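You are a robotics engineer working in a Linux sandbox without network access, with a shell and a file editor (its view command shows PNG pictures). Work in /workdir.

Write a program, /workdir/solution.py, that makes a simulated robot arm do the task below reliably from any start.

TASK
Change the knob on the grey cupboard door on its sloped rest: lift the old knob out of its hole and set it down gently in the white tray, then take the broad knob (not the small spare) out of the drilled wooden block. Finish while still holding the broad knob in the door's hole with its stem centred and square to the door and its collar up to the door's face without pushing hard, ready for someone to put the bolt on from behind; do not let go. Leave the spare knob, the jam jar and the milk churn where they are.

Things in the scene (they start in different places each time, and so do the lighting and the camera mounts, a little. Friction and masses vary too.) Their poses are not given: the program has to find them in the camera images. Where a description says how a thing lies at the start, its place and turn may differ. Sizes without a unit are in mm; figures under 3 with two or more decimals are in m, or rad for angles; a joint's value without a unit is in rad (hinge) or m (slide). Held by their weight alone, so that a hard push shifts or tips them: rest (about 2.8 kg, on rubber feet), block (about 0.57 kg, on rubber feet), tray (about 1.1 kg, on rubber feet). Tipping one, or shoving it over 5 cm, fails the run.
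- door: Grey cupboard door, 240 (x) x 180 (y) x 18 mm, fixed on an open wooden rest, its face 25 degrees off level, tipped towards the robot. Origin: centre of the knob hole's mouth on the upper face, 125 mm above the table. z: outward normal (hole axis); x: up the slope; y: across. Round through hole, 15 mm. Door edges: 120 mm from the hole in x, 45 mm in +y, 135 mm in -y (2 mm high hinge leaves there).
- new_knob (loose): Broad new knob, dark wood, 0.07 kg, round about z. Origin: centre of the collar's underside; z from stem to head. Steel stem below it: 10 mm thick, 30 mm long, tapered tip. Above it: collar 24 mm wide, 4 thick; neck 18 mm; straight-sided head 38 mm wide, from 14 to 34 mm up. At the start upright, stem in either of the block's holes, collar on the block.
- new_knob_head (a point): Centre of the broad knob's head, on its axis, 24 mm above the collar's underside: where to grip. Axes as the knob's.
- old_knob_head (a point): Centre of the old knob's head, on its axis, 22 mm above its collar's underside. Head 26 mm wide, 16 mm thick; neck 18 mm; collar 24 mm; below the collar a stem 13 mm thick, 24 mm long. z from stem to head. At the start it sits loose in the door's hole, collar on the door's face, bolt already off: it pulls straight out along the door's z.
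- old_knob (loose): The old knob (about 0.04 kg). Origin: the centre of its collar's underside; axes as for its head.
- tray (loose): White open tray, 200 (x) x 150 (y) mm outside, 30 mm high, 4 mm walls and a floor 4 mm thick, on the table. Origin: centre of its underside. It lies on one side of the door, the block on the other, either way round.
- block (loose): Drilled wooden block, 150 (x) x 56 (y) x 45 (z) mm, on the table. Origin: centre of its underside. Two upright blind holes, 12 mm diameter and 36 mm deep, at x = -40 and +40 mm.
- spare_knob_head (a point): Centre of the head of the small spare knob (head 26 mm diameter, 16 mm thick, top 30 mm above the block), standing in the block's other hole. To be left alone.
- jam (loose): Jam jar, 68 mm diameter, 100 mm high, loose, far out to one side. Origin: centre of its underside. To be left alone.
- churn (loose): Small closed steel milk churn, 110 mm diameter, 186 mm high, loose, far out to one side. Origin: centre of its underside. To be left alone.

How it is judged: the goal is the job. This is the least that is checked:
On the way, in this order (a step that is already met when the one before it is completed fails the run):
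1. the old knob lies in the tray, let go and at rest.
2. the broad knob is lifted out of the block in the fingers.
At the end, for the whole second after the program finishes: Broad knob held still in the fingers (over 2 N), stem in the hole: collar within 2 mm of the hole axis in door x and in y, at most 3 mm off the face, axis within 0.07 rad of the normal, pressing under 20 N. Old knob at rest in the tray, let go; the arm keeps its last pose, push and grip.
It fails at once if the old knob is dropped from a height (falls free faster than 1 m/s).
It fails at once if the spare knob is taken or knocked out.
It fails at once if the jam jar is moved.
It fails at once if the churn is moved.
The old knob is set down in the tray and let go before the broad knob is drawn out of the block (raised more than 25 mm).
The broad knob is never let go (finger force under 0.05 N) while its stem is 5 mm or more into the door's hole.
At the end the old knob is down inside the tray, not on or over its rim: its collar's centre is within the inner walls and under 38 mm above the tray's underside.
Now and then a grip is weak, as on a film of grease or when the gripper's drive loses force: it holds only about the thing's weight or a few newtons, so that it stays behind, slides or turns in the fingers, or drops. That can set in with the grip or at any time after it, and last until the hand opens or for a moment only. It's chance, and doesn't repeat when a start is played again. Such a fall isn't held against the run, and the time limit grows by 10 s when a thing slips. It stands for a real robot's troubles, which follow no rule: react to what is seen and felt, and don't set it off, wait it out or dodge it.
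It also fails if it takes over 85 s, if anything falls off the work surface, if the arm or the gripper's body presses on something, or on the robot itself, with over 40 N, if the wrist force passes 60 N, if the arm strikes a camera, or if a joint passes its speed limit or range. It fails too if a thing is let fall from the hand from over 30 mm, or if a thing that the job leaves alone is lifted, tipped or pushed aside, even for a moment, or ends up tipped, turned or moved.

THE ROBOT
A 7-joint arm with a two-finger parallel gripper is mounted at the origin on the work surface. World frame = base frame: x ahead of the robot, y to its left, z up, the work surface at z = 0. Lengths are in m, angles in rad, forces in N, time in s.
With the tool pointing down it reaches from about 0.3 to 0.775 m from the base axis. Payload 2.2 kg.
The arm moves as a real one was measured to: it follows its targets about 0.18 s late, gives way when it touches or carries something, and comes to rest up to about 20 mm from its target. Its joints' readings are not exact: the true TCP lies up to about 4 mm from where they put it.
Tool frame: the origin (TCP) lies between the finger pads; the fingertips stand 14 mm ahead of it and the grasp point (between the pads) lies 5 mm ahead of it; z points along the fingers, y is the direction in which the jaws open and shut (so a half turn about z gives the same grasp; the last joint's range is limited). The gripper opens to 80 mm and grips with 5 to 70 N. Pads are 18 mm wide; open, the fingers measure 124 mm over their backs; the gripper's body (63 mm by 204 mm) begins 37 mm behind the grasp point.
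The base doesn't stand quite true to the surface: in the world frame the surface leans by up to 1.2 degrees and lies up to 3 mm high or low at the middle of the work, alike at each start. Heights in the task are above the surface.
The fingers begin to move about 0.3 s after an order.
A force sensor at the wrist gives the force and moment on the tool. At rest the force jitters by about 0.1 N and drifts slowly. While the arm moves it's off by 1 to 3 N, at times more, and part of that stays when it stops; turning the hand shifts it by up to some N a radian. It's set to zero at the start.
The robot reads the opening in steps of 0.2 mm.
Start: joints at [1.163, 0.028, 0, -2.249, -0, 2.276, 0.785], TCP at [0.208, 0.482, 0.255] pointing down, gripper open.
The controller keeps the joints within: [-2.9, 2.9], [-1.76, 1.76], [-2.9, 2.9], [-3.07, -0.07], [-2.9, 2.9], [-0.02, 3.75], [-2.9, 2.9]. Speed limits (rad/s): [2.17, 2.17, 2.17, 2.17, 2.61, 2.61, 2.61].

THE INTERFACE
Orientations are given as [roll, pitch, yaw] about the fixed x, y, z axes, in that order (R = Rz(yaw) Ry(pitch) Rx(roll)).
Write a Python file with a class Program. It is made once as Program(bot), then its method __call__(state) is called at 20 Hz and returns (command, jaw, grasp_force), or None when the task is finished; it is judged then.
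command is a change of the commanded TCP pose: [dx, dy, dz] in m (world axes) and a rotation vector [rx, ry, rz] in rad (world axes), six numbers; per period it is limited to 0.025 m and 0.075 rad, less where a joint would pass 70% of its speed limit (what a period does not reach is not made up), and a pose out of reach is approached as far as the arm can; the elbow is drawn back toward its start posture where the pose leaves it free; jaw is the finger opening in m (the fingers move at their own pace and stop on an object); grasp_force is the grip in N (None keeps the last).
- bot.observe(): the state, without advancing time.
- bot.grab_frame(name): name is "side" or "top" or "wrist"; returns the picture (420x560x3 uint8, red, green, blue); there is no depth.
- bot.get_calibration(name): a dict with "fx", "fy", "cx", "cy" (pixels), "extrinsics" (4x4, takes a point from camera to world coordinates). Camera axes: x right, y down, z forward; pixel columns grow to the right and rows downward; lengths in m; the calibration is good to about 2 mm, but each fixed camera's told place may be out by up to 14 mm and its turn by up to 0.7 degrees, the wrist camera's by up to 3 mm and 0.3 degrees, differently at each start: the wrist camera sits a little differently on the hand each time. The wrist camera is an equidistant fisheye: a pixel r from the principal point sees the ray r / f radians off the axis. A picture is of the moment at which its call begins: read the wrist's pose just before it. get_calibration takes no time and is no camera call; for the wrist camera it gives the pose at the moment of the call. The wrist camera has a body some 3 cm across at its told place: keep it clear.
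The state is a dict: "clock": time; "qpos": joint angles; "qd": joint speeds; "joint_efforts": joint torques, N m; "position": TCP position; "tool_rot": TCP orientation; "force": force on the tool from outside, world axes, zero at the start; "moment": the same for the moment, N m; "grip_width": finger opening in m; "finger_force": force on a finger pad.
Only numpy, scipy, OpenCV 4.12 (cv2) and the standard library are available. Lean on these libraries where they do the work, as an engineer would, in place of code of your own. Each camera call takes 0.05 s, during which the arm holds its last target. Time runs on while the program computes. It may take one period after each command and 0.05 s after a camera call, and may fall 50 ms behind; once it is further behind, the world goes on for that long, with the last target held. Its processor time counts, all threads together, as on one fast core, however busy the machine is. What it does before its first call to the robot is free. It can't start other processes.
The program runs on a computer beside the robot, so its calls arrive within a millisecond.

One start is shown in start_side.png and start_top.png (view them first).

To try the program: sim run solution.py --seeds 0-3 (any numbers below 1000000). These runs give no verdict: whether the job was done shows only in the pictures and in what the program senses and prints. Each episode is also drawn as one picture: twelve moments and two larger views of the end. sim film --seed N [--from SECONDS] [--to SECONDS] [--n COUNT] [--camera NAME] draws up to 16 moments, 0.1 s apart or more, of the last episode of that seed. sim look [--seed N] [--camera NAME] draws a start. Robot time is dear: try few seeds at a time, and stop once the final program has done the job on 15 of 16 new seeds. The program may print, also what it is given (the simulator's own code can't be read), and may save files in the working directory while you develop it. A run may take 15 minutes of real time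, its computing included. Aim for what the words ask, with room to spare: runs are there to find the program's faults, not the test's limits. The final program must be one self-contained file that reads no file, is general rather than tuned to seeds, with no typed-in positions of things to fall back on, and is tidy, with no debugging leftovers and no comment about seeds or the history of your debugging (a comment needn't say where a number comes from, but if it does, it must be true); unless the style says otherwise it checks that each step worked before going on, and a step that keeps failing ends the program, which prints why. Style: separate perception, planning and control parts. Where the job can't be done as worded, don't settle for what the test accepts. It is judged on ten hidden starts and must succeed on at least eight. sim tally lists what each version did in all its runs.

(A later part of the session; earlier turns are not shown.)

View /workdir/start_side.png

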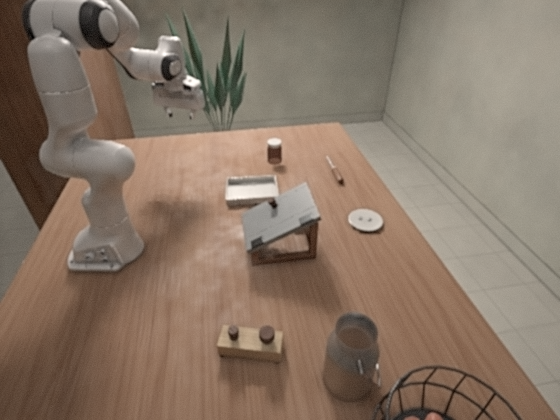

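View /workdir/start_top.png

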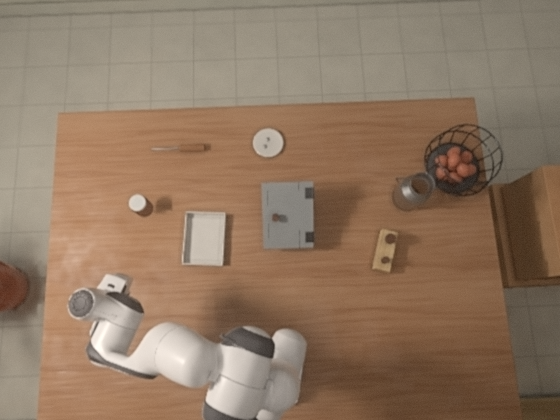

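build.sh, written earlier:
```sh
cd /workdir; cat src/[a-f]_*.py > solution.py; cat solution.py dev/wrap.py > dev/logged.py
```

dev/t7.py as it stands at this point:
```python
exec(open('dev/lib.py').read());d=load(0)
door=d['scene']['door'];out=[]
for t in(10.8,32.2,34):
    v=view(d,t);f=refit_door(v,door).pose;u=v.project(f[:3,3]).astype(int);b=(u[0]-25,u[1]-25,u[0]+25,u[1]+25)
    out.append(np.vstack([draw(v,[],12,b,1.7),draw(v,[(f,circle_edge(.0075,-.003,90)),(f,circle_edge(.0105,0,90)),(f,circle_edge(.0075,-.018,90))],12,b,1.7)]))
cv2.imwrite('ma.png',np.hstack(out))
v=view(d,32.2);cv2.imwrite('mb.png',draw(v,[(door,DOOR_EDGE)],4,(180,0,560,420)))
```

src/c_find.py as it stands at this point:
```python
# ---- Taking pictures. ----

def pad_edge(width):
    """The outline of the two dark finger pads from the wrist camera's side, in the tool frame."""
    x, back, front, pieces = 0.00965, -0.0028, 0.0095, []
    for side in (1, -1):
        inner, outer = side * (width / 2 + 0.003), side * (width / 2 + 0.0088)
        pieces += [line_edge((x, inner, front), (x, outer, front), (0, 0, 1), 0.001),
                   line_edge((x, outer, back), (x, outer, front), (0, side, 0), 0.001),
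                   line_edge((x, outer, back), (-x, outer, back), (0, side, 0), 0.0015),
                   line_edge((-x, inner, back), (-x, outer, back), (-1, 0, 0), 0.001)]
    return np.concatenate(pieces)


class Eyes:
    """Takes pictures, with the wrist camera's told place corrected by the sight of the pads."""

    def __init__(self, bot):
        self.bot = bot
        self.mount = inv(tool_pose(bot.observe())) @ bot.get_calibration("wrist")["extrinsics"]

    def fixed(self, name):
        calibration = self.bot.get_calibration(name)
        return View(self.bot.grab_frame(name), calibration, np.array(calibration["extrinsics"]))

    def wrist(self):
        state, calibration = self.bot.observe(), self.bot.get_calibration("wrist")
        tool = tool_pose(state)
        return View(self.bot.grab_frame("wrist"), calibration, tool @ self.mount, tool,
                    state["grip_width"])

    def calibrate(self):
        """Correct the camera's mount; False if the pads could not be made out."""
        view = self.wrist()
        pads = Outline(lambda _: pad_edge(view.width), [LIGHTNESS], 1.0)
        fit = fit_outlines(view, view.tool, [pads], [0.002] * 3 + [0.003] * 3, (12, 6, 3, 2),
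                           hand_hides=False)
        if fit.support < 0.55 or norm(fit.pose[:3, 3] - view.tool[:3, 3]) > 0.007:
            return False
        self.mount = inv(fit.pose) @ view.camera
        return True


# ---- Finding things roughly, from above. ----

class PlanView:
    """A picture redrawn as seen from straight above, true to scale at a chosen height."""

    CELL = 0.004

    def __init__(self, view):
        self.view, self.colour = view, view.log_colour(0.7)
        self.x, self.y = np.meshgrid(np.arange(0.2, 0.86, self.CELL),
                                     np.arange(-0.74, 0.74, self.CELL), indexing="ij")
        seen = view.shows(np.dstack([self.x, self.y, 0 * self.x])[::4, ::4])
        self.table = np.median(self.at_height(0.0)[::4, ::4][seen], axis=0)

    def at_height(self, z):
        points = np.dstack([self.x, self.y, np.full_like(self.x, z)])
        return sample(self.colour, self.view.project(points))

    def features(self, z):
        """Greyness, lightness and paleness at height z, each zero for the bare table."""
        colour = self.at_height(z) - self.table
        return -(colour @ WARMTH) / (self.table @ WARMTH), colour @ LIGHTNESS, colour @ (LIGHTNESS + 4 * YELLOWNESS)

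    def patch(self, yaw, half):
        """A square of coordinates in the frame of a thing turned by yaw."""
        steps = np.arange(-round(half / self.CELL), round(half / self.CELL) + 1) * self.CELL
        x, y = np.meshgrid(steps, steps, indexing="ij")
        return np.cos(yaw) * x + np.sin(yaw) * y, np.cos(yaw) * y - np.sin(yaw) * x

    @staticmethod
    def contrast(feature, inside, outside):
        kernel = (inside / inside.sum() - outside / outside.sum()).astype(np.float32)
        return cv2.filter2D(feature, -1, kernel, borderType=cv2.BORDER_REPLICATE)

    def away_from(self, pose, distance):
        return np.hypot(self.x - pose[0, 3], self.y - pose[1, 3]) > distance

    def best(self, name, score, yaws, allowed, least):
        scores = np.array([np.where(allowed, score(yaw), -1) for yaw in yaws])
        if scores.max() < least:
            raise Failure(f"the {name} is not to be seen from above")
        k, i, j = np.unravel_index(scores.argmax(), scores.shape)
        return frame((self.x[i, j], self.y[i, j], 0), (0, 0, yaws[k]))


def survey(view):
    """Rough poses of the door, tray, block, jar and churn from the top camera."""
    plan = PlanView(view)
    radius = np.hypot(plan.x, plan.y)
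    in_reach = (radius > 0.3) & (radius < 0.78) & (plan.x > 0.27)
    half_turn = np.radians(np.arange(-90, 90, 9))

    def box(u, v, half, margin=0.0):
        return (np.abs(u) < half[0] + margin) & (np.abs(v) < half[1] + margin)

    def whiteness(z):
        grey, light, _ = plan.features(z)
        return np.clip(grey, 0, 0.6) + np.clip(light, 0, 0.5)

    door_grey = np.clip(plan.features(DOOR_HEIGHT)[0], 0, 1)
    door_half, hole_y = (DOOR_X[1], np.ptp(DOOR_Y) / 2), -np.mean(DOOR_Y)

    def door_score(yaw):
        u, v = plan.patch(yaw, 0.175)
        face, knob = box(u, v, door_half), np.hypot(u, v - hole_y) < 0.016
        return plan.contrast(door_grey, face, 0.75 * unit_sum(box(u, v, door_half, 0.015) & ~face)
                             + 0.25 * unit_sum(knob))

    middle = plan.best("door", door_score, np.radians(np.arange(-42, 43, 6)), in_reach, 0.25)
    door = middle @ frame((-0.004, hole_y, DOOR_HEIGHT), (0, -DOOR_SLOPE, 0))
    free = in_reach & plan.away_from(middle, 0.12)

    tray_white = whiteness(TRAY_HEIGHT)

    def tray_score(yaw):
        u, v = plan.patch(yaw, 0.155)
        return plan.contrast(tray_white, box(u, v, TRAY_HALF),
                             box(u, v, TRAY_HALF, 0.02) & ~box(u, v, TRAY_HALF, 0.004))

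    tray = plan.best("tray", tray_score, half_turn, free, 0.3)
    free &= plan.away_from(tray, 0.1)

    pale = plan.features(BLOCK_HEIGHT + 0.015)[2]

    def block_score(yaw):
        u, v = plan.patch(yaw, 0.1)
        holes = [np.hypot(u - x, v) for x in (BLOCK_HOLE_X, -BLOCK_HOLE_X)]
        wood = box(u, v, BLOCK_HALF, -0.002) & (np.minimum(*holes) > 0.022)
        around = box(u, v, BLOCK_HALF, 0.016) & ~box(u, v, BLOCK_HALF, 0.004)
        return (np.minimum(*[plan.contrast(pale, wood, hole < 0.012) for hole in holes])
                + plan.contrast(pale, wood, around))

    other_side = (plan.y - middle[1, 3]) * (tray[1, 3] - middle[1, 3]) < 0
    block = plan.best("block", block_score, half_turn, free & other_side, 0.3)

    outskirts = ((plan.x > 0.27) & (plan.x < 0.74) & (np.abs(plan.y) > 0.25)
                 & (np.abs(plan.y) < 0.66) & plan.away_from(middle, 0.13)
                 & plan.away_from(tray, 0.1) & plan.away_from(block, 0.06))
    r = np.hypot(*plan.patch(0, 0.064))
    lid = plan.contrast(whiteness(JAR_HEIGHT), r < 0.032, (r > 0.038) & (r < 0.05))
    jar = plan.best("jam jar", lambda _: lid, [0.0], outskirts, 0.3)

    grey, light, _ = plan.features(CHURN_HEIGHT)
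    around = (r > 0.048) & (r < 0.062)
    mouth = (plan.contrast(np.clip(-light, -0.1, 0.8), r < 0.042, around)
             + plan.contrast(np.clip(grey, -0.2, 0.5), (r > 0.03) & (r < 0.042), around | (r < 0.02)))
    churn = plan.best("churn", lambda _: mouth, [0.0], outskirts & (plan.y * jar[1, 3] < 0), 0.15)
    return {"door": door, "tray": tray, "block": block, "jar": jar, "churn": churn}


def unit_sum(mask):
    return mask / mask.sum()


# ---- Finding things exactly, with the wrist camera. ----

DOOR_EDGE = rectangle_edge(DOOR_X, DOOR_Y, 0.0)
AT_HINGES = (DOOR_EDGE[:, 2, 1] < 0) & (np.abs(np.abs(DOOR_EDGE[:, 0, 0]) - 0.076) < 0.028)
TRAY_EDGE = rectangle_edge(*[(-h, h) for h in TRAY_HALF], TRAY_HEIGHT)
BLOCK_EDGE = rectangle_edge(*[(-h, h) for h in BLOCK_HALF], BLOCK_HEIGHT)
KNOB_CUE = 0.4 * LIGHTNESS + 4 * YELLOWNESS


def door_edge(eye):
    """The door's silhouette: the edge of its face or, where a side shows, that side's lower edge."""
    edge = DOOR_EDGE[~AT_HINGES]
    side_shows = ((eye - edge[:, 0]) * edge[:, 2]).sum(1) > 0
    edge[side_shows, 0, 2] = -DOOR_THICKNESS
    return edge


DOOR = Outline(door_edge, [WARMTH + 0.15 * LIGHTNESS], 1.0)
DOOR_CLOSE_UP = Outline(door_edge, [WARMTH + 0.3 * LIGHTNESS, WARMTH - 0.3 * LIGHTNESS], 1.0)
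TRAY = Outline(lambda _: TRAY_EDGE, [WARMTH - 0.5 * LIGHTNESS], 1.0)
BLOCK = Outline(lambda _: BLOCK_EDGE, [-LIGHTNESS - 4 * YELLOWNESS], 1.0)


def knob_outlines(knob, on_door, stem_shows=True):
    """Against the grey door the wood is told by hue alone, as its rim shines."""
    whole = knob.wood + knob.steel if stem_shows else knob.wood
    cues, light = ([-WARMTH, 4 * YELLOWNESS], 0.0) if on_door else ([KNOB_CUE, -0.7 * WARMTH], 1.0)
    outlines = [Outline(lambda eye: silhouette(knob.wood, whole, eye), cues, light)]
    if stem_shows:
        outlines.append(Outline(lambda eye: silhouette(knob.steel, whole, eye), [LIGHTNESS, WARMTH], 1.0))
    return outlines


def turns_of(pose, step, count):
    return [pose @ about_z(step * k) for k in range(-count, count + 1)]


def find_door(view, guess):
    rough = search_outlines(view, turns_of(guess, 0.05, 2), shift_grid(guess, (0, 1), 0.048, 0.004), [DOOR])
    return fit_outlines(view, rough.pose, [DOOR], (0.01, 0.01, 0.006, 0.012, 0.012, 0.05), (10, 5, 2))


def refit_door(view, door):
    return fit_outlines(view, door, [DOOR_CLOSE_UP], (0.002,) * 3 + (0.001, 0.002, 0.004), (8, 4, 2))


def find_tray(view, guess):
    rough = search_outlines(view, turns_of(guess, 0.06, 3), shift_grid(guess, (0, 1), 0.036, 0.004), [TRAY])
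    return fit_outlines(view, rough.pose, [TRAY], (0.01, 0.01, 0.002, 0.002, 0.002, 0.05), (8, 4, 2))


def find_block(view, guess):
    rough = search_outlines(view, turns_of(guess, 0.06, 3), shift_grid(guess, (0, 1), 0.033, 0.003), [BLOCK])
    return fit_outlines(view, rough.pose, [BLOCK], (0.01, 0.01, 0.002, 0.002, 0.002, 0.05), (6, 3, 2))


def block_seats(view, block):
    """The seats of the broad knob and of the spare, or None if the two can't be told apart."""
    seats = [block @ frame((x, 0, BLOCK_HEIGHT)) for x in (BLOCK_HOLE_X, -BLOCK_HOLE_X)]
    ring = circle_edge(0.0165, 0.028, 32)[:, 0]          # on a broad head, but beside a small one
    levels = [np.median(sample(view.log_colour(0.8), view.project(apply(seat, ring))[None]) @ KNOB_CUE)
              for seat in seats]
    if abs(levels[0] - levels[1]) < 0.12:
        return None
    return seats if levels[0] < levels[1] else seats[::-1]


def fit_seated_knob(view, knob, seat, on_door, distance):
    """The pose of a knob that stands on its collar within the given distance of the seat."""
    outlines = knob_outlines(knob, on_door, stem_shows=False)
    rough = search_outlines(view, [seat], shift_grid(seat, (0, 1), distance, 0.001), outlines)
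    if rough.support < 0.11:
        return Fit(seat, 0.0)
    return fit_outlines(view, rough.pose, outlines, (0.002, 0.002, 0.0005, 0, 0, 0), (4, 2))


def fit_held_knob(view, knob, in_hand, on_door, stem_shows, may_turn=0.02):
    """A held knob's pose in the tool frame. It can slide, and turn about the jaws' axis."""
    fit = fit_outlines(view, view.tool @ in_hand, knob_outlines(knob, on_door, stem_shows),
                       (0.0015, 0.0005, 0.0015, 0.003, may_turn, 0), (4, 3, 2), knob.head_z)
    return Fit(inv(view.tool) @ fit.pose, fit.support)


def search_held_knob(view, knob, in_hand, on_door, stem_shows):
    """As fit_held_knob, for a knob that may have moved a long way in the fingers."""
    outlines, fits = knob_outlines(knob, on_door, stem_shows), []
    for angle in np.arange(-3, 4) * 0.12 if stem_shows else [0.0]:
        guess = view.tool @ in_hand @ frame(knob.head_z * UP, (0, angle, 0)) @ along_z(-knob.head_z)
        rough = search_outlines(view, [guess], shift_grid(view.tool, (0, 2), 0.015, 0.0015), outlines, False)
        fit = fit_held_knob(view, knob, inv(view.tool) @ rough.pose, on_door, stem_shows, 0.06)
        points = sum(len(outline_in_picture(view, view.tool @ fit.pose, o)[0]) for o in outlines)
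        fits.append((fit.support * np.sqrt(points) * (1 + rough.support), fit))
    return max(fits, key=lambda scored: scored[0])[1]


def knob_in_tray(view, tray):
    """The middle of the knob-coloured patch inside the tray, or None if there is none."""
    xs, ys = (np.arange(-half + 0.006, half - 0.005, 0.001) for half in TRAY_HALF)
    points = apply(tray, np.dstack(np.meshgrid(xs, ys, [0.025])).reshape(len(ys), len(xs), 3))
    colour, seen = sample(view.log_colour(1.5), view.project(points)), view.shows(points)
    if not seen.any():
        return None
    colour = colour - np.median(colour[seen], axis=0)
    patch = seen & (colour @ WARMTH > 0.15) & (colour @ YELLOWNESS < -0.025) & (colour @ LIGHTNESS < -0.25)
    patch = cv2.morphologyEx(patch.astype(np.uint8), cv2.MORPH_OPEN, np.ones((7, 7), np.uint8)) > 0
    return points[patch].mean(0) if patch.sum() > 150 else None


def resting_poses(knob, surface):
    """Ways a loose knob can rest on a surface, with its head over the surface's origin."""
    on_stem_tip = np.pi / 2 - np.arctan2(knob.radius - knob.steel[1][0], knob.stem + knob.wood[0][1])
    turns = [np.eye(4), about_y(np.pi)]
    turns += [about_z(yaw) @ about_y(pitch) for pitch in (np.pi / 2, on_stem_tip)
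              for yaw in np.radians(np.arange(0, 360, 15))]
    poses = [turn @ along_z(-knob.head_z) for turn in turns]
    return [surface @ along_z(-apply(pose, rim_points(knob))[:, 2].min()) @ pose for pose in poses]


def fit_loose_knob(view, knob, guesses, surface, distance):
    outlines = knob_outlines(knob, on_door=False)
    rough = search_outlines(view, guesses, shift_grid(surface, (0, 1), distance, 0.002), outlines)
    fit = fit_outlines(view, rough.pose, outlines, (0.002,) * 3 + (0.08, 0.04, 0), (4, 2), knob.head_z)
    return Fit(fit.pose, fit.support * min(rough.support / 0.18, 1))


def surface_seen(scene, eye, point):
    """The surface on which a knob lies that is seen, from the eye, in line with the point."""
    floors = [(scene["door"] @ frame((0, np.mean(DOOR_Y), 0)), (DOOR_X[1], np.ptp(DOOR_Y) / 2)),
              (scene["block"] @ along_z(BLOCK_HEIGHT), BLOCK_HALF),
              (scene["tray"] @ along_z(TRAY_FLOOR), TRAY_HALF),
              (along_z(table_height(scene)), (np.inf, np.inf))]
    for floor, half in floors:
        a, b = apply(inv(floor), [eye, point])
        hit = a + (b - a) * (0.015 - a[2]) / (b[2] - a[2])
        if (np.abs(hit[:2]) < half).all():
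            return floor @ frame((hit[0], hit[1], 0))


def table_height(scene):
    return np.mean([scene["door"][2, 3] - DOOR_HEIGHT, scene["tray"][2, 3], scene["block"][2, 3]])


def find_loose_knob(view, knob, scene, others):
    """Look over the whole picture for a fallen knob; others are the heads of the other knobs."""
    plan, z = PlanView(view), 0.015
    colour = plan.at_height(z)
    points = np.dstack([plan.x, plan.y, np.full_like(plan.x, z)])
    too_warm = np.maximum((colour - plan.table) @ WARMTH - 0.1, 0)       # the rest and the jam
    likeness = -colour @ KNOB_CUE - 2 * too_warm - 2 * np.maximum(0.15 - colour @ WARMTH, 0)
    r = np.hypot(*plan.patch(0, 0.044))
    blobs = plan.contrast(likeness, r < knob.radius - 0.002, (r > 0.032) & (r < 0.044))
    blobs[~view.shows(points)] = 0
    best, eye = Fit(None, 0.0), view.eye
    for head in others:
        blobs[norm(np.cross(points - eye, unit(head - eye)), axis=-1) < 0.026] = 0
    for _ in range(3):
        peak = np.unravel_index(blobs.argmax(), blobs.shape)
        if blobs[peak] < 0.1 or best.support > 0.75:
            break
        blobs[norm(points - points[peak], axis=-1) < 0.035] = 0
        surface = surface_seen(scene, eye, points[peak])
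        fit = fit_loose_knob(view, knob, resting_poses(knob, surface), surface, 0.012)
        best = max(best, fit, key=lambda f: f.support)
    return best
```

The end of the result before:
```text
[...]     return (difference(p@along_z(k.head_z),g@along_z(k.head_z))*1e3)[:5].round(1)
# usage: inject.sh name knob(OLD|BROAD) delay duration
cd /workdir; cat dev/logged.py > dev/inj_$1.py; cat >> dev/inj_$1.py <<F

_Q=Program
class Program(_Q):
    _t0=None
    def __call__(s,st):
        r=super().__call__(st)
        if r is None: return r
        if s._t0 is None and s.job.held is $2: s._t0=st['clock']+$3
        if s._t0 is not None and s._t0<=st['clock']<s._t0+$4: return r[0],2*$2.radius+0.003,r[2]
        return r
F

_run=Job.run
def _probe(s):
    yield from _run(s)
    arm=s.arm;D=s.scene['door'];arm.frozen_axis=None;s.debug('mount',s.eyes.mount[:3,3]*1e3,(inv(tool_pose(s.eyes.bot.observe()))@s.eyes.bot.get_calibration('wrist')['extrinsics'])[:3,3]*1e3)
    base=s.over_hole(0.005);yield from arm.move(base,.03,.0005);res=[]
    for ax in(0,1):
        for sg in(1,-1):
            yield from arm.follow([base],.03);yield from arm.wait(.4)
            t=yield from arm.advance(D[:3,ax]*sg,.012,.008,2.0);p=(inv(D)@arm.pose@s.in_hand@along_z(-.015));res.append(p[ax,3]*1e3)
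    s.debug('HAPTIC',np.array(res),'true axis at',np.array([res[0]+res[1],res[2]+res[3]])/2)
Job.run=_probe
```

```bash
cd /workdir && cat > /tmp/v.py <<'E'
exec(open('dev/lib.py').read())
ims=[]
for f,ts in (('data/run_081733_91000.pkl',(12.6,15.1,24.8)),('data/run_081808_74393.pkl',(32,34.2,48.7))):
    d=load(f); print([round(p[1]['clock'],1) for p in d['pics']])
    print({k:v[:3,3] for k,v in d['scene'].items()})
    ims.append(np.hstack([draw(view(d,t),k=1) for t in ts]))
    for t in ts: print(view(d,t).eye, view(d,t).tool[:3,3])
cv2.imwrite('ma.png',np.vstack(ims))
print(d['mount'], d['pics'][-1][2])
print([ (p[0],p[2]) for p in d['pics'] if p[0]=='top'])
E
python3 /tmp/v.py; sim tally | tail -30
```

View /workdir/ma.png

```text
[0.0, 0.1, 3.4, 5.0, 6.5, 7.3, 7.9, 8.9, 12.6, 15.1, 16.9, 19.0, 20.9, 22.9, 24.8, 27.5]
{'door': array([0.66, 0.09, 0.12]), 'tray': array([0.49, 0.35, 0.  ]), 'block': array([ 0.59, -0.17,  0.  ]), 'jar': array([ 0.61, -0.53,  0.  ]), 'churn': array([0.65, 0.48, 0.  ])}
[0.53 0.37 0.37] [0.45 0.34 0.29]
[0.71 0.26 0.2 ] [0.63 0.24 0.12]
[0.53 0.37 0.37] [0.45 0.34 0.29]
[0.0, 0.1, 3.4, 4.8, 6.8, 7.6, 8.1, 9.1, 11.3, 15.7, 16.0, 16.3, 16.6, 16.9, 17.2, 17.5, 20.8, 22.5, 24.0, 24.8, 25.3, 26.5, 32.0, 34.2, 35.8, 38.5, 41.0, 43.8, 46.3, 48.7, 50.9, 54.4, 56.7]
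{'door': array([0.55, 0.06, 0.12]), 'tray': array([ 0.46, -0.26,  0.  ]), 'block': array([ 0.47,  0.4 , -0.  ]), 'jar': array([0.47, 0.6 , 0.  ]), 'churn': array([ 0.51, -0.55,  0.  ]), 'spare': array([0.43, 0.4 , 0.04])}
[0.44 0.02 0.37] [0.36 0.02 0.29]
[0.56 0.11 0.32] [0.48 0.1  0.24]
[0.53 0.33 0.37] [0.45 0.31 0.3 ]
[[-0.   -0.93 -0.37  0.08]
 [ 1.    0.   -0.   -0.  ]
 [ 0.   -0.37  0.93 -0.08]
 [ 0.    0.    0.    1.  ]] {'fx': 325.19226210127806, 'fy': 325.19226210127806, 'cx': 280.3271637898849, 'cy': 211.05250788264374, 'extrinsics': array([[-0.17, -0.92, -0.37,  0.7 ],
       [-0.99,  0.16,  0.07, -0.23],
       [-0.  ,  0.37, -0.93,  0.37],
       [ 0.  ,  0.  ,  0.  ,  1.  ]])}
[('top', {'fx': 427.0888476252524, 'fy': 427.0888476252524, 'cx': 268.6440159563351, 'cy': 218.99082658845083, 'extrinsics': array([[ 0.03, -0.98,  0.18,  0.22],
       [-1.  , -0.03, -0.01,  0.02],
       [ 0.02, -0.18, -0.98,  1.63],
       [ 0.  ,  0.  ,  0.  ,  1.  ]])})]
version 1, dev/probe0.py: 1 runs, on seeds 1; peak wrist force 0 N, highest fall 0 mm, largest shift of a thing to be left alone 0 mm
version 2, dev/probe1.py: 1 runs, on seeds 1; peak wrist force 2 N, highest fall 0 mm, largest shift of a thing to be left alone 0 mm
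version 3, dev/logged.py: 1 runs, on seeds 1; peak wrist force 4 N, highest fall 0 mm, largest shift of a thing to be left alone 0 mm
version 4, dev/logged_h.py: 3 runs, on seeds 2-4; peak wrist force 4 N, highest fall 0 mm, largest shift of a thing to be left alone 0 mm
version 5, dev/logged_h.py: 2 runs, on seeds 5-6; peak wrist force 3 N, highest fall 0 mm, largest shift of a thing to be left alone 0 mm
version 6, dev/logged.py: 4 runs, on seeds 10,25-26,34; peak wrist force 15 N, highest fall 0 mm, largest shift of a thing to be left alone 0 mm
version 7, dev/logged_h.py: 2 runs, on seeds 11,34; peak wrist force 7 N, highest fall 0 mm, largest shift of a thing to be left alone 0 mm
version 8, dev/inj_a.py: 1 runs, on seeds 13; peak wrist force 2 N, highest fall 99 mm, largest shift of a thing to be left alone 0 mm
version 9, dev/inj_b.py: 1 runs, on seeds 14; peak wrist force 3 N, highest fall 88 mm, largest shift of a thing to be left alone 0 mm
The program as it stands hasn't run.
```

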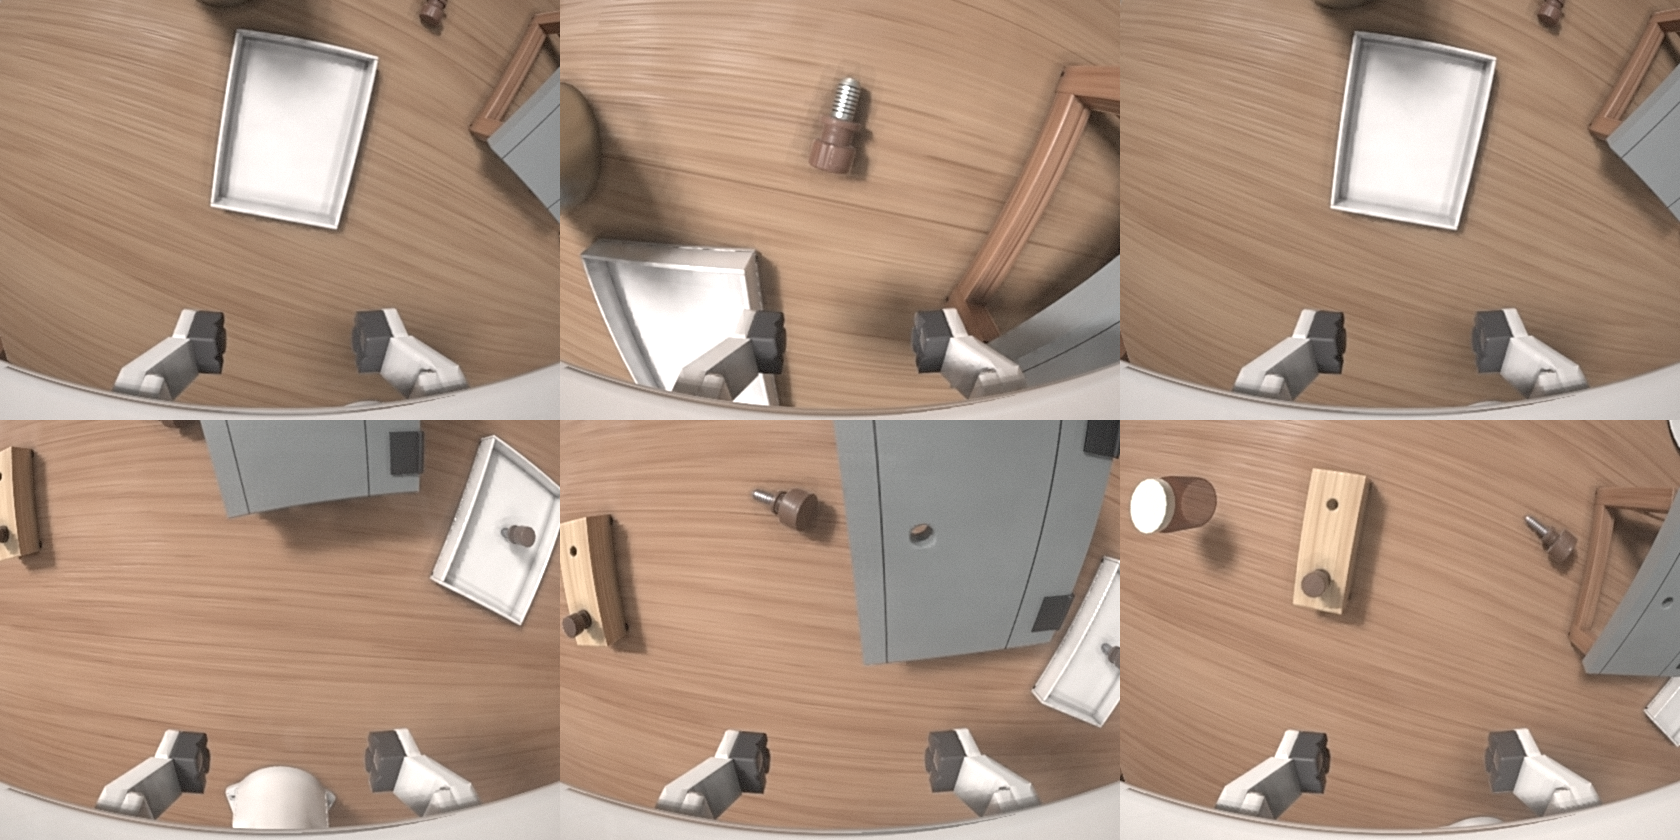

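```bash
cd /workdir && cat > /tmp/v.py <<'E'
exec(open('dev/lib.py').read())
ims=[]
for f,t in (('data/run_081733_91000.pkl',15.1),('data/run_081808_74393.pkl',34.2),('data/run_081808_74393.pkl',48.7)):
    d=load(f); v=view(d,t); c=v.log_colour(1.2); m=np.median(c.reshape(-1,3),0); print(m@WARMTH,m@YELLOWNESS,m@LIGHTNESS); c=c-m
    g=lambda a,s: np.clip(128+a*s,0,255).astype(np.uint8)
    ims.append(np.hstack([g(c@YELLOWNESS,1500),g(c@WARMTH,400),g(c@KNOB_CUE,300)]))
cv2.imwrite('ma.png',np.vstack(ims))
E
python3 /tmp/v.py
```

View /workdir/ma.png

```text
0.38458443 -0.0075745583 4.761441
0.33382607 -0.038627148 4.738535
0.42151022 -0.02417779 4.703656
```

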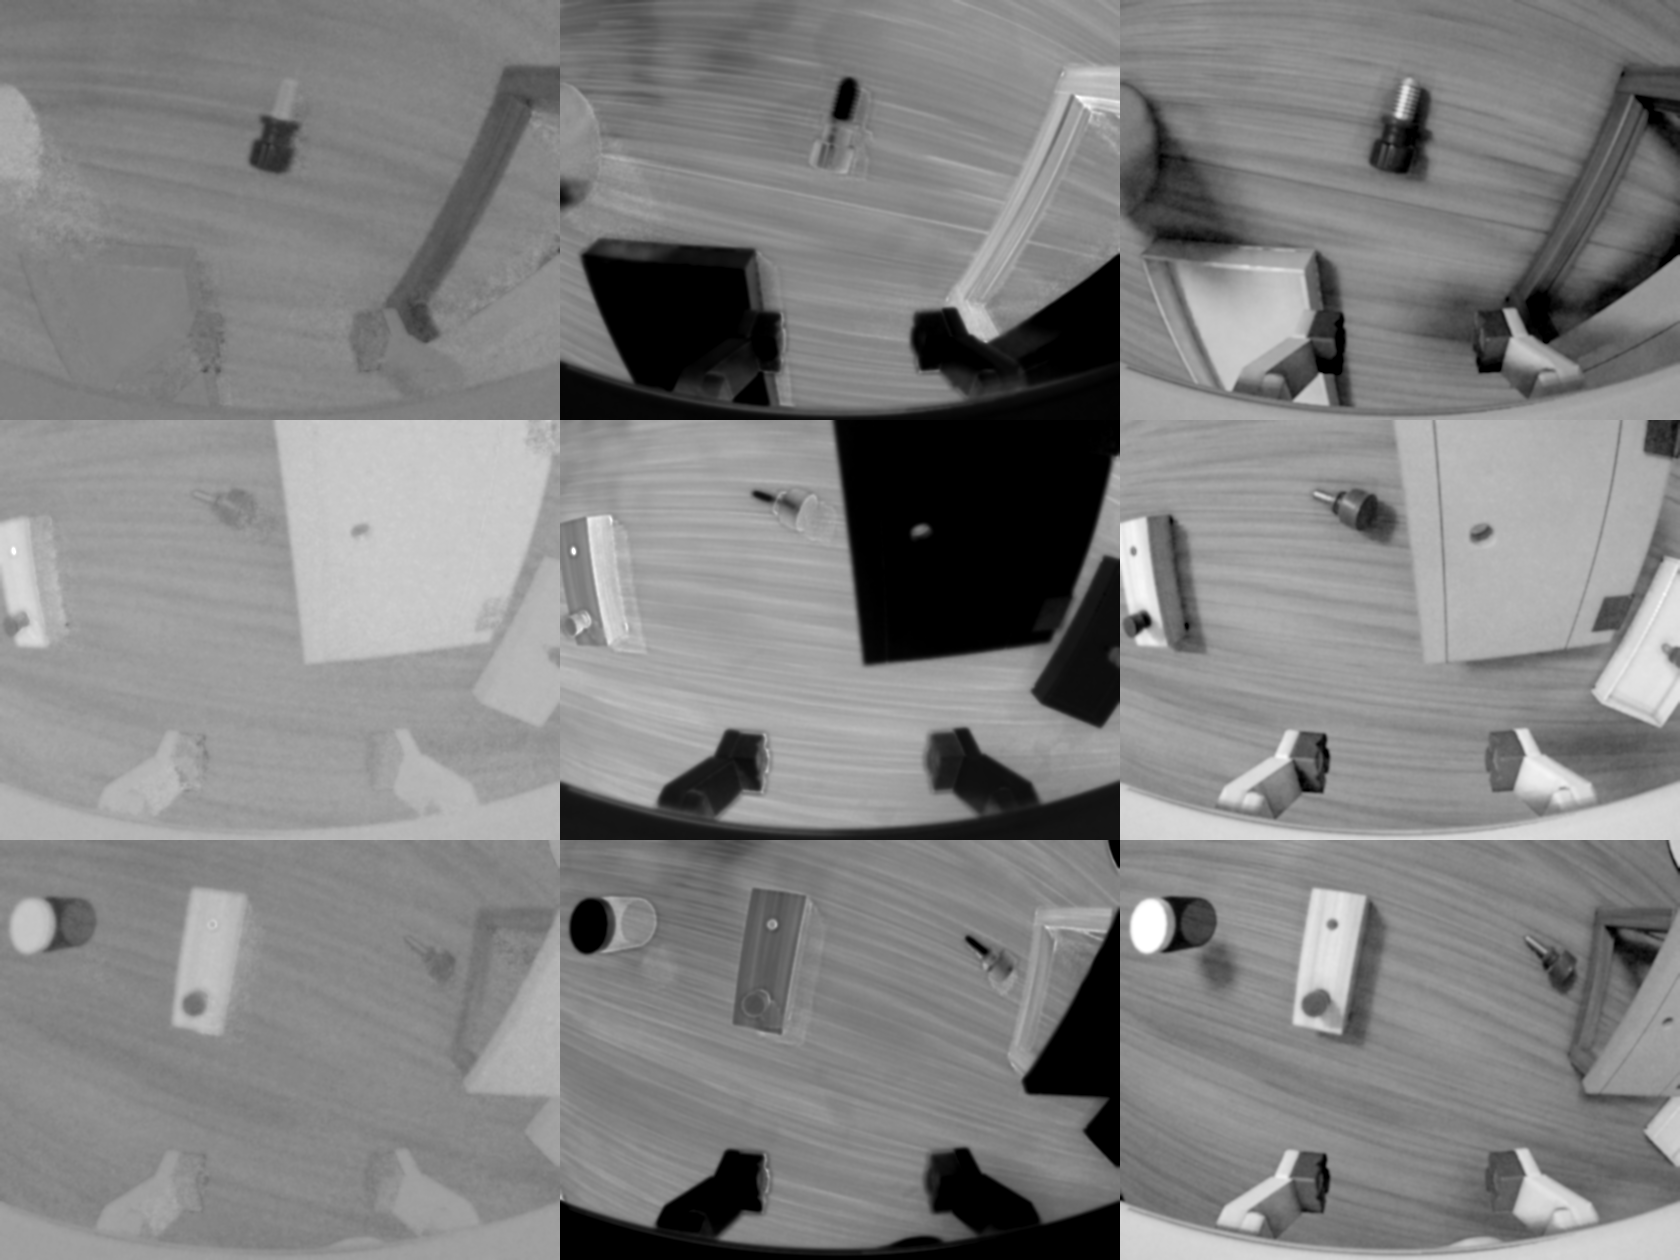

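```bash
cd /workdir && cat > /tmp/v.py <<'E'
exec(open('dev/lib.py').read())
ims=[]
for f,knob,t0 in (('data/run_081733_91000.pkl',OLD,12),('data/run_081808_74393.pkl',BROAD,31)):
    d=load(f); sc=d['scene']
    others=[(sc["block"] @ frame((x, 0, BLOCK_HEIGHT+.022)))[:3,3] for x in (BLOCK_HOLE_X, -BLOCK_HOLE_X)]
    if knob is BROAD: others=[sc['spare'][:3,3]+.022*UP, sc['tray'][:3,3]+.04*UP]
    for p in d['pics']:
        t=p[1]['clock']
        if t<t0: continue
        v=view(d,t); a=time.time(); fit=find_loose_knob(v,knob,sc,others); a=time.time()-a
        print(round(t,1),round(fit.support,2),None if fit.pose is None else (head_of(knob,fit.pose)*1e3,np.array(stem_lean(fit.pose))),round(a,2))
        im=draw(v,[] if fit.pose is None else [(fit.pose,knob_outlines(knob,False))],k=1); cv2.putText(im,'%.1f %.2f'%(t,fit.support),(5,25),0,.8,(255,0,0),2); ims.append(im)
while len(ims)%4: ims.append(0*ims[0])
cv2.imwrite('ma.png',cv2.resize(np.vstack([np.hstack(ims[i:i+4]) for i in range(0,len(ims),4)]),None,fx=.85,fy=.85,interpolation=cv2.INTER_AREA))
E
python3 /tmp/v.py
```

View /workdir/ma.png

```text
12.6 0.73 (array([671.6 , 244.59,  11.66]), array([ 1.54, -0.04])) 0.76
15.1 0.58 (array([583.17, 283.23,  44.2 ]), array([0.08, 1.57])) 0.71
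16.9 0.78 (array([671.49, 244.7 ,  11.54]), array([ 1.54, -0.04])) 0.31
19.0 0.72 (array([656.53,  -5.59,  14.81]), array([ 1.38, -1.82])) 0.84
20.9 0.81 (array([670.76, 246.41,  15.45]), array([ 1.37, -0.13])) 0.27
22.9 0.55 (array([579.11, 283.02,  44.72]), array([0.07, 0.76])) 0.87
24.8 0.85 (array([736.34,  35.85,  43.77]), array([0.05, 1.7 ])) 0.72
27.5 0.82 (array([ 594.51, -197.25,   57.29]), array([1.71, 0.93])) 0.58
32.0 0.63 (array([519.24, 101.32, 134.23]), array([ 1.5 , -0.77])) 0.74
34.2 0.8 (array([555.69, 146.92,  14.86]), array([1.17, 1.33])) 0.3
35.8 0.59 (array([436.96, 376.63,  95.  ]), array([ 0.02, -1.04])) 0.77
38.5 0.51 (array([547.01, 152.2 ,  18.69]), array([1.57, 1.33])) 0.79
41.0 0.7 (array([438.75, 374.91,  95.39]), array([0.02, 0.85])) 0.76
43.8 0.52 (array([546.34, 152.49,  18.6 ]), array([1.59, 1.31])) 0.81
46.3 0.54 (array([436.93, 422.3 ,  51.66]), array([ 0.02, -0.62])) 0.78
48.7 0.46 (array([456.11, 606.16,  18.91]), array([1.29, 2.1 ])) 0.83
50.9 0.5 (array([ 416.53, -307.64,   17.6 ]), array([1.51, 1.07])) 0.75
54.4 0.48 (array([728.74,  31.98,  20.62]), array([1.21, 2.08])) 0.82
56.7 0.41 (array([666.91,  45.13,  18.15]), array([1.29, 1.19])) 0.75
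```

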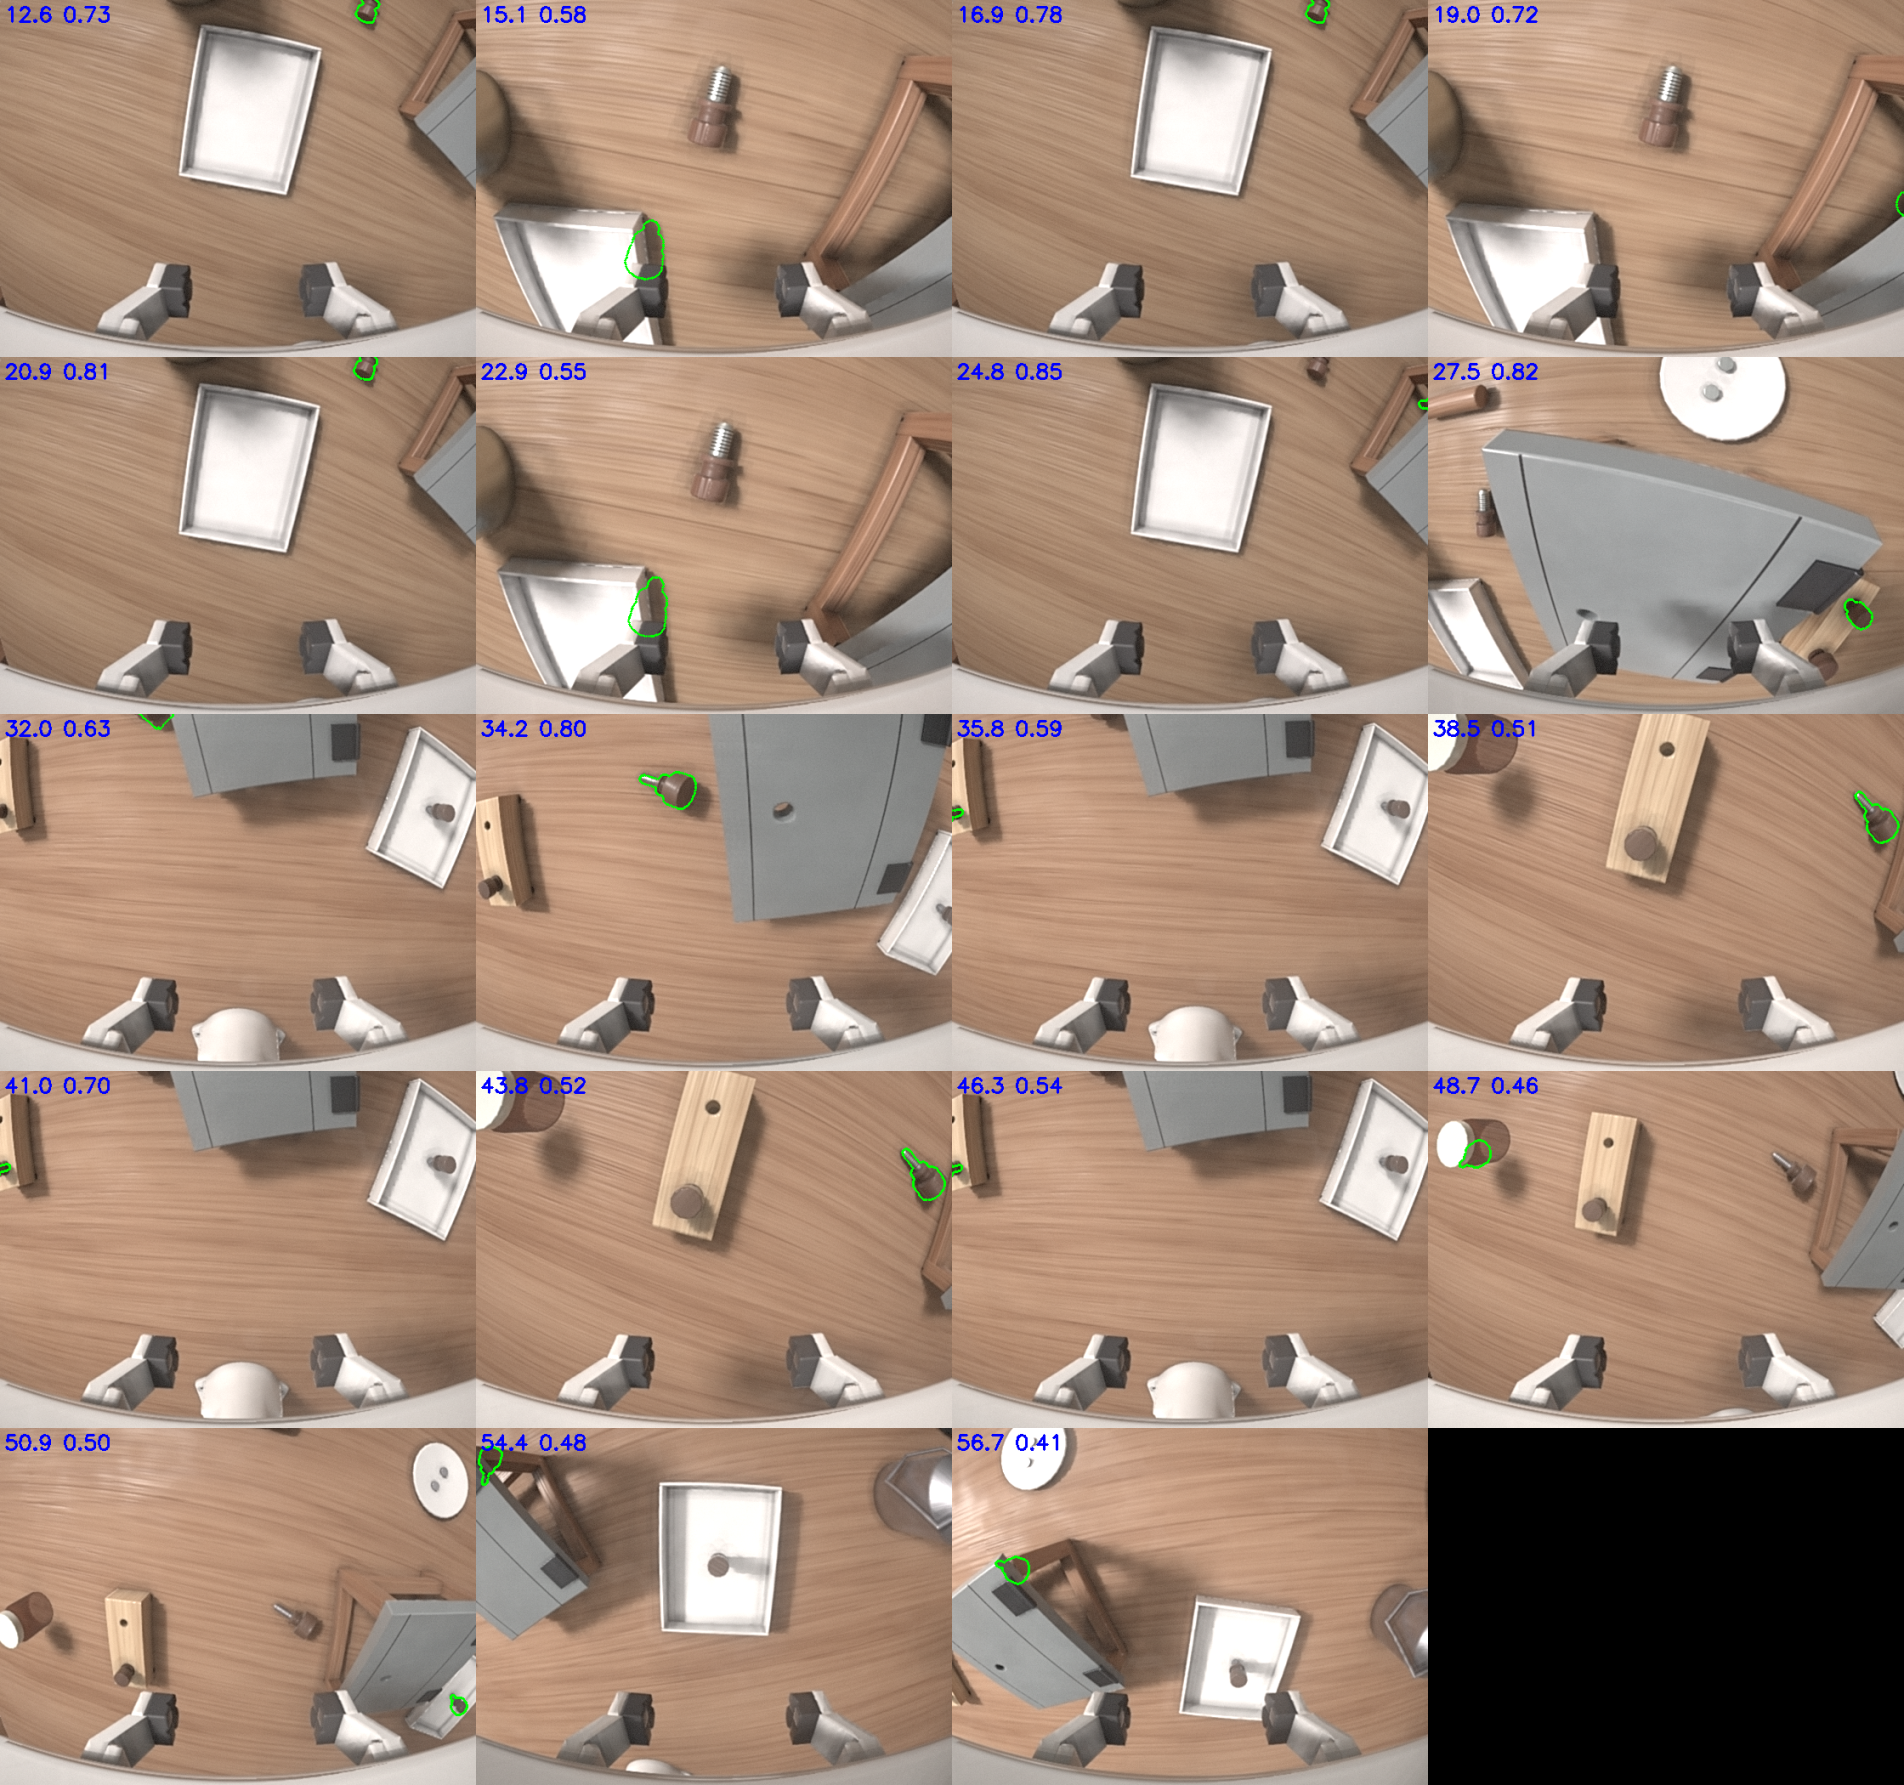

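```bash
cd /workdir && python3 - <<'E'
import re
s=open('src/c_find.py').read()
old=s[s.index('    CELL = 0.004\n'):s.index('    def at_height')]
new='''    def __init__(self, view, xs=(0.2, 0.86), ys=(-0.74, 0.74), cell=0.004):
        self.view, self.colour, self.cell = view, view.log_colour(0.7), cell
        self.x, self.y = np.meshgrid(np.arange(*xs, cell), np.arange(*ys, cell), indexing="ij")
        seen = view.shows(np.dstack([self.x, self.y, 0 * self.x])[::4, ::4])
        colours = self.at_height(0.0)[::4, ::4][seen]
        self.table = np.median(colours[colours @ WARMTH > 0.1], axis=0)

'''
s=s.replace(old,new).replace('self.CELL','self.cell')
old=s[s.index('def resting_poses'):s.index('def surface_seen')]
new='''def resting_poses(knob, surface, yaws):
    """Ways a loose knob can rest, its head over the surface's origin: on end, or lying at the yaws."""
    on_stem_tip = np.pi / 2 - np.arctan2(knob.radius - knob.steel[1][0], knob.stem + knob.wood[0][1])
    turns = [np.eye(4), about_y(np.pi)]
    turns += [about_z(yaw - heading(surface)) @ about_y(-lean) for lean in (np.pi / 2, on_stem_tip) for yaw in yaws]
    poses = [turn @ along_z(-knob.head_z) for turn in turns]
    return [surface @ along_z(-apply(pose, rim_points(knob))[:, 2].min()) @ pose for pose in poses]


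def fit_loose_knob(view, knob, guesses, surface, distance):
    """The best of the guesses, refined; faint or partly hidden outlines count for less."""
    whole = knob.wood + knob.steel
    outlines = [Outline(lambda eye: silhouette(knob.wood, whole, eye), [KNOB_CUE, -0.7 * WARMTH, 0.6 * LIGHTNESS], 1.0),
                Outline(lambda eye: silhouette(knob.steel, whole, eye), [WARMTH, 0.5 * LIGHTNESS], 1.0)]
    rough = search_outlines(view, guesses, shift_grid(surface, (0, 1), distance, 0.002), outlines)
    fit = fit_outlines(view, rough.pose, outlines, (0.001,) * 3 + (0.08, 0.03, 0), (4, 2), knob.head_z)
    in_sight = view.shows(apply(fit.pose, rim_points(knob))).mean()
    return Fit(fit.pose, fit.support * min(rough.support / 0.16, 1) * min(in_sight / 0.9, 1))


'''
s=s.replace(old,new)
old=s[s.index('def find_loose_knob'):]
new='''def find_loose_knob(view, knob, scene, others, around, distance):
    """Look for a fallen knob within a distance of a place; others are the other knobs' heads."""
    plan, z = PlanView(view, *[(c - distance - 0.06, c + distance + 0.06) for c in around[:2]], 0.0025), 0.015
    points = np.dstack([plan.x, plan.y, np.full_like(plan.x, z)])
    colour, seen = plan.at_height(z), view.shows(points)
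    relative = colour - plan.table
    wood = (np.clip(-relative @ KNOB_CUE, 0, 0.25) * seen
            * (colour @ WARMTH > 0.12) * (relative @ WARMTH < 0.13))       # the rest and jam are warmer
    steel = np.clip(-relative @ WARMTH, 0, 0.25)

    def score(yaw):
        u, v = plan.patch(yaw, 0.056)
        head, reach = np.hypot(u, v) < knob.radius - 0.003, np.hypot(u - 0.008, v) - knob.radius
        along_stem = (u > knob.head_z + 0.004) & (u < knob.head_z + knob.stem - 0.004)
        flanks = [along_stem & (np.abs(v - side) < 0.003) for side in (0.012, -0.012)]
        stem = np.minimum(*[plan.contrast(steel, along_stem & (np.abs(v) < 0.0035), f) for f in flanks])
        body = plan.contrast(wood, head, (reach > 0.012) & (reach < 0.022))
        return body + np.clip(stem, 0, 2 * np.maximum(body, 0))

    yaws = np.radians(np.arange(0, 360, 15))
    scores = np.array([score(yaw) for yaw in yaws])
    blobs, sight = scores.max(0) * seen, unit(points - view.eye)
    for head in others:
        blobs[norm(np.cross(head - view.eye, sight), axis=-1) < 0.03] = 0
    best = Fit(None, 0.0)
    for _ in range(3):
        peak = np.unravel_index(blobs.argmax(), blobs.shape)
        if blobs[peak] < 0.12 or best.support > 0.65:
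            break
        yaw = yaws[scores[:, peak[0], peak[1]].argmax()]
        surface = surface_seen(scene, view.eye, points[peak])
        guesses = resting_poses(knob, surface, yaw + np.array([-0.2, 0, 0.2]))
        fit = fit_loose_knob(view, knob, guesses, surface, 0.012)
        print('      cand',round(float(blobs[peak]),2),points[peak]*1e3,round(yaw,2),round(fit.support,2))
        blobs[norm(points - points[peak], axis=-1) < 0.035] = 0
        best = max(best, fit, key=lambda f: f.support)
    return best


'''
s=s.replace(old,new)
open('src/c_find.py','w').write(s)
E
sh build.sh; sed -i 's/find_loose_knob(v,knob,sc,others)/find_loose_knob(v,knob,sc,others,v.eye+v.camera[:3,2]*v.eye[2],0.25)/' /tmp/v.py; python3 /tmp/v.py
```

```text
      cand 0.31 [583.49 462.82  15.  ] 4.19 0.27
      cand 0.31 [663.49 237.82  15.  ] 0.26 0.44
      cand 0.18 [573.49 140.32  15.  ] 4.71 0.3
12.6 0.44 (array([671.48, 244.12,  11.32]), array([ 1.55, -0.02])) 0.62
      cand 0.43 [675.   242.95  15.  ] 0.26 0.52
      cand 0.22 [575.   282.95  15.  ] 5.76 0.47
      cand 0.22 [612.5  442.95  15.  ] 1.57 0.04
15.1 0.52 (array([680.53, 251.06,  43.98]), array([ 0.02, -0.4 ])) 0.58
      cand 0.31 [662.56 238.03  15.  ] 0.26 0.4
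      cand 0.31 [585.06 465.53  15.  ] 4.19 0.51
      cand 0.19 [572.56 140.53  15.  ] 4.71 0.31
16.9 0.51 (array([593.19, 468.57,  44.34]), array([0.06, 2.53])) 0.57
      cand 0.43 [672.51 250.    15.  ] 0.0 0.41
      cand 0.22 [575.01 282.5   15.  ] 5.76 0.47
      cand 0.22 [600.01 130.    15.  ] 2.62 0.14
19.0 0.47 (array([577.36, 289.04,   6.7 ]), array([ 2.93, -1.57])) 0.56
      cand 0.31 [584.98 465.75  15.  ] 4.19 0.48
      cand 0.3 [662.48 238.25  15.  ] 0.26 0.44
      cand 0.19 [572.48 140.75  15.  ] 4.71 0.29
20.9 0.48 (array([591.98, 467.3 ,  44.56]), array([0.15, 1.76])) 0.56
      cand 0.43 [672.76 244.34  15.  ] 0.26 0.45
      cand 0.22 [575.26 281.84  15.  ] 5.76 0.33
      cand 0.22 [595.26 129.34  15.  ] 2.62 0.17
22.9 0.45 (array([684.46, 248.71,  44.7 ]), array([0.03, 1.69])) 0.59
      cand 0.31 [662.45 238.23  15.  ] 0.26 0.39
      cand 0.3 [584.95 463.23  15.  ] 4.19 0.42
      cand 0.2 [582.45 428.23  15.  ] 0.79 0.2
24.8 0.42 (array([591.41, 467.14,  44.68]), array([0.05, 1.91])) 0.57
      cand 0.35 [685.63 233.47  15.  ] 0.26 0.23
      cand 0.25 [818.13 218.47  15.  ] 1.31 0.6
      cand 0.22 [600.63 270.97  15.  ] 3.14 0.52
27.5 0.6 (array([822.25, 227.85,   7.3 ]), array([3.07, 3.1 ])) 0.58
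      cand 0.17 [428.54  10.21  15.  ] 1.83 0.38
      cand 0.15 [ 548.54 -147.29   15.  ] 4.71 0.11
      cand 0.14 [533.54 125.21  15.  ] 2.09 0.15
32.0 0.38 (array([430.6 ,  11.06,   7.47]), array([ 3.06, -1.65])) 0.57
      cand 0.37 [552.95 135.15  15.  ] 1.31 0.83
34.2 0.83 (array([546.91, 130.62,   7.52]), array([ 3.13, -2.78])) 0.46
      cand 0.17 [429.16   4.96  15.  ] 1.83 0.23
      cand 0.15 [ 539.16 -150.04   15.  ] 4.97 0.17
      cand 0.14 [409.16 329.96  15.  ] 4.71 0.29
35.8 0.29 (array([407.3 , 318.71,  50.75]), array([ 0.13, -1.61])) 0.57
      cand 0.38 [546.45 145.81  15.  ] 1.31 0.55
      cand 0.18 [483.95 605.81  15.  ] 0.0 0.23
      cand 0.17 [448.95 618.31  15.  ] 2.62 0.19
38.5 0.55 (array([546.96, 151.42,  17.46]), array([1.57, 1.31])) 0.58
      cand 0.16 [429.61   4.7   15.  ] 1.83 0.23
      cand 0.16 [ 542.11 -147.8    15.  ] 4.97 0.17
      cand 0.13 [ 554.61 -195.3    15.  ] 5.24 0.18
41.0 0.23 (array([431.54,  13.38,   7.67]), array([ 3.09, -1.5 ])) 0.56
      cand 0.38 [547.56 149.54  15.  ] 1.31 0.52
      cand 0.2 [485.06 612.04  15.  ] 0.0 0.14
      cand 0.17 [450.06 617.04  15.  ] 2.62 0.2
43.8 0.52 (array([546.27, 151.45,  17.43]), array([1.58, 1.29])) 0.57
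      cand 0.16 [429.67   2.36  15.  ] 1.83 0.24
      cand 0.15 [ 542.17 -147.64   15.  ] 4.97 0.16
      cand 0.13 [ 554.67 -197.64   15.  ] 5.24 0.16
46.3 0.24 (array([431.57,  13.39,   7.73]), array([ 3.1 , -1.51])) 0.58
      cand 0.36 [550.35 142.32  15.  ] 1.31 0.54
      cand 0.15 [492.85 582.32  15.  ] 4.71 0.35
      cand 0.15 [405.35 352.32  15.  ] 0.79 0.37
48.7 0.54 (array([542.09, 138.87,  16.62]), array([1.54, 1.2 ])) 0.59
      cand 0.37 [554.54 143.37  15.  ] 1.31 0.74
50.9 0.74 (array([550.  , 143.15,  16.52]), array([1.58, 1.12])) 0.46
      cand 0.25 [669.62 -54.37  15.  ] 3.14 0.51
      cand 0.24 [609.62 -79.37  15.  ] 0.79 0.26
      cand 0.22 [697.12 -21.87  15.  ] 1.83 0.39
54.4 0.51 (array([663.71, -58.86,   8.29]), array([3.06, 1.32])) 0.58
      cand 0.18 [670.82 -60.65  15.  ] 1.83 0.38
      cand 0.15 [665.82  51.85  15.  ] 1.05 0.41
      cand 0.14 [633.32   4.35  15.  ] 5.5 0.47
56.7 0.47 (array([634.58,  -4.9 ,  16.13]), array([ 1.54, -0.98])) 0.56
```

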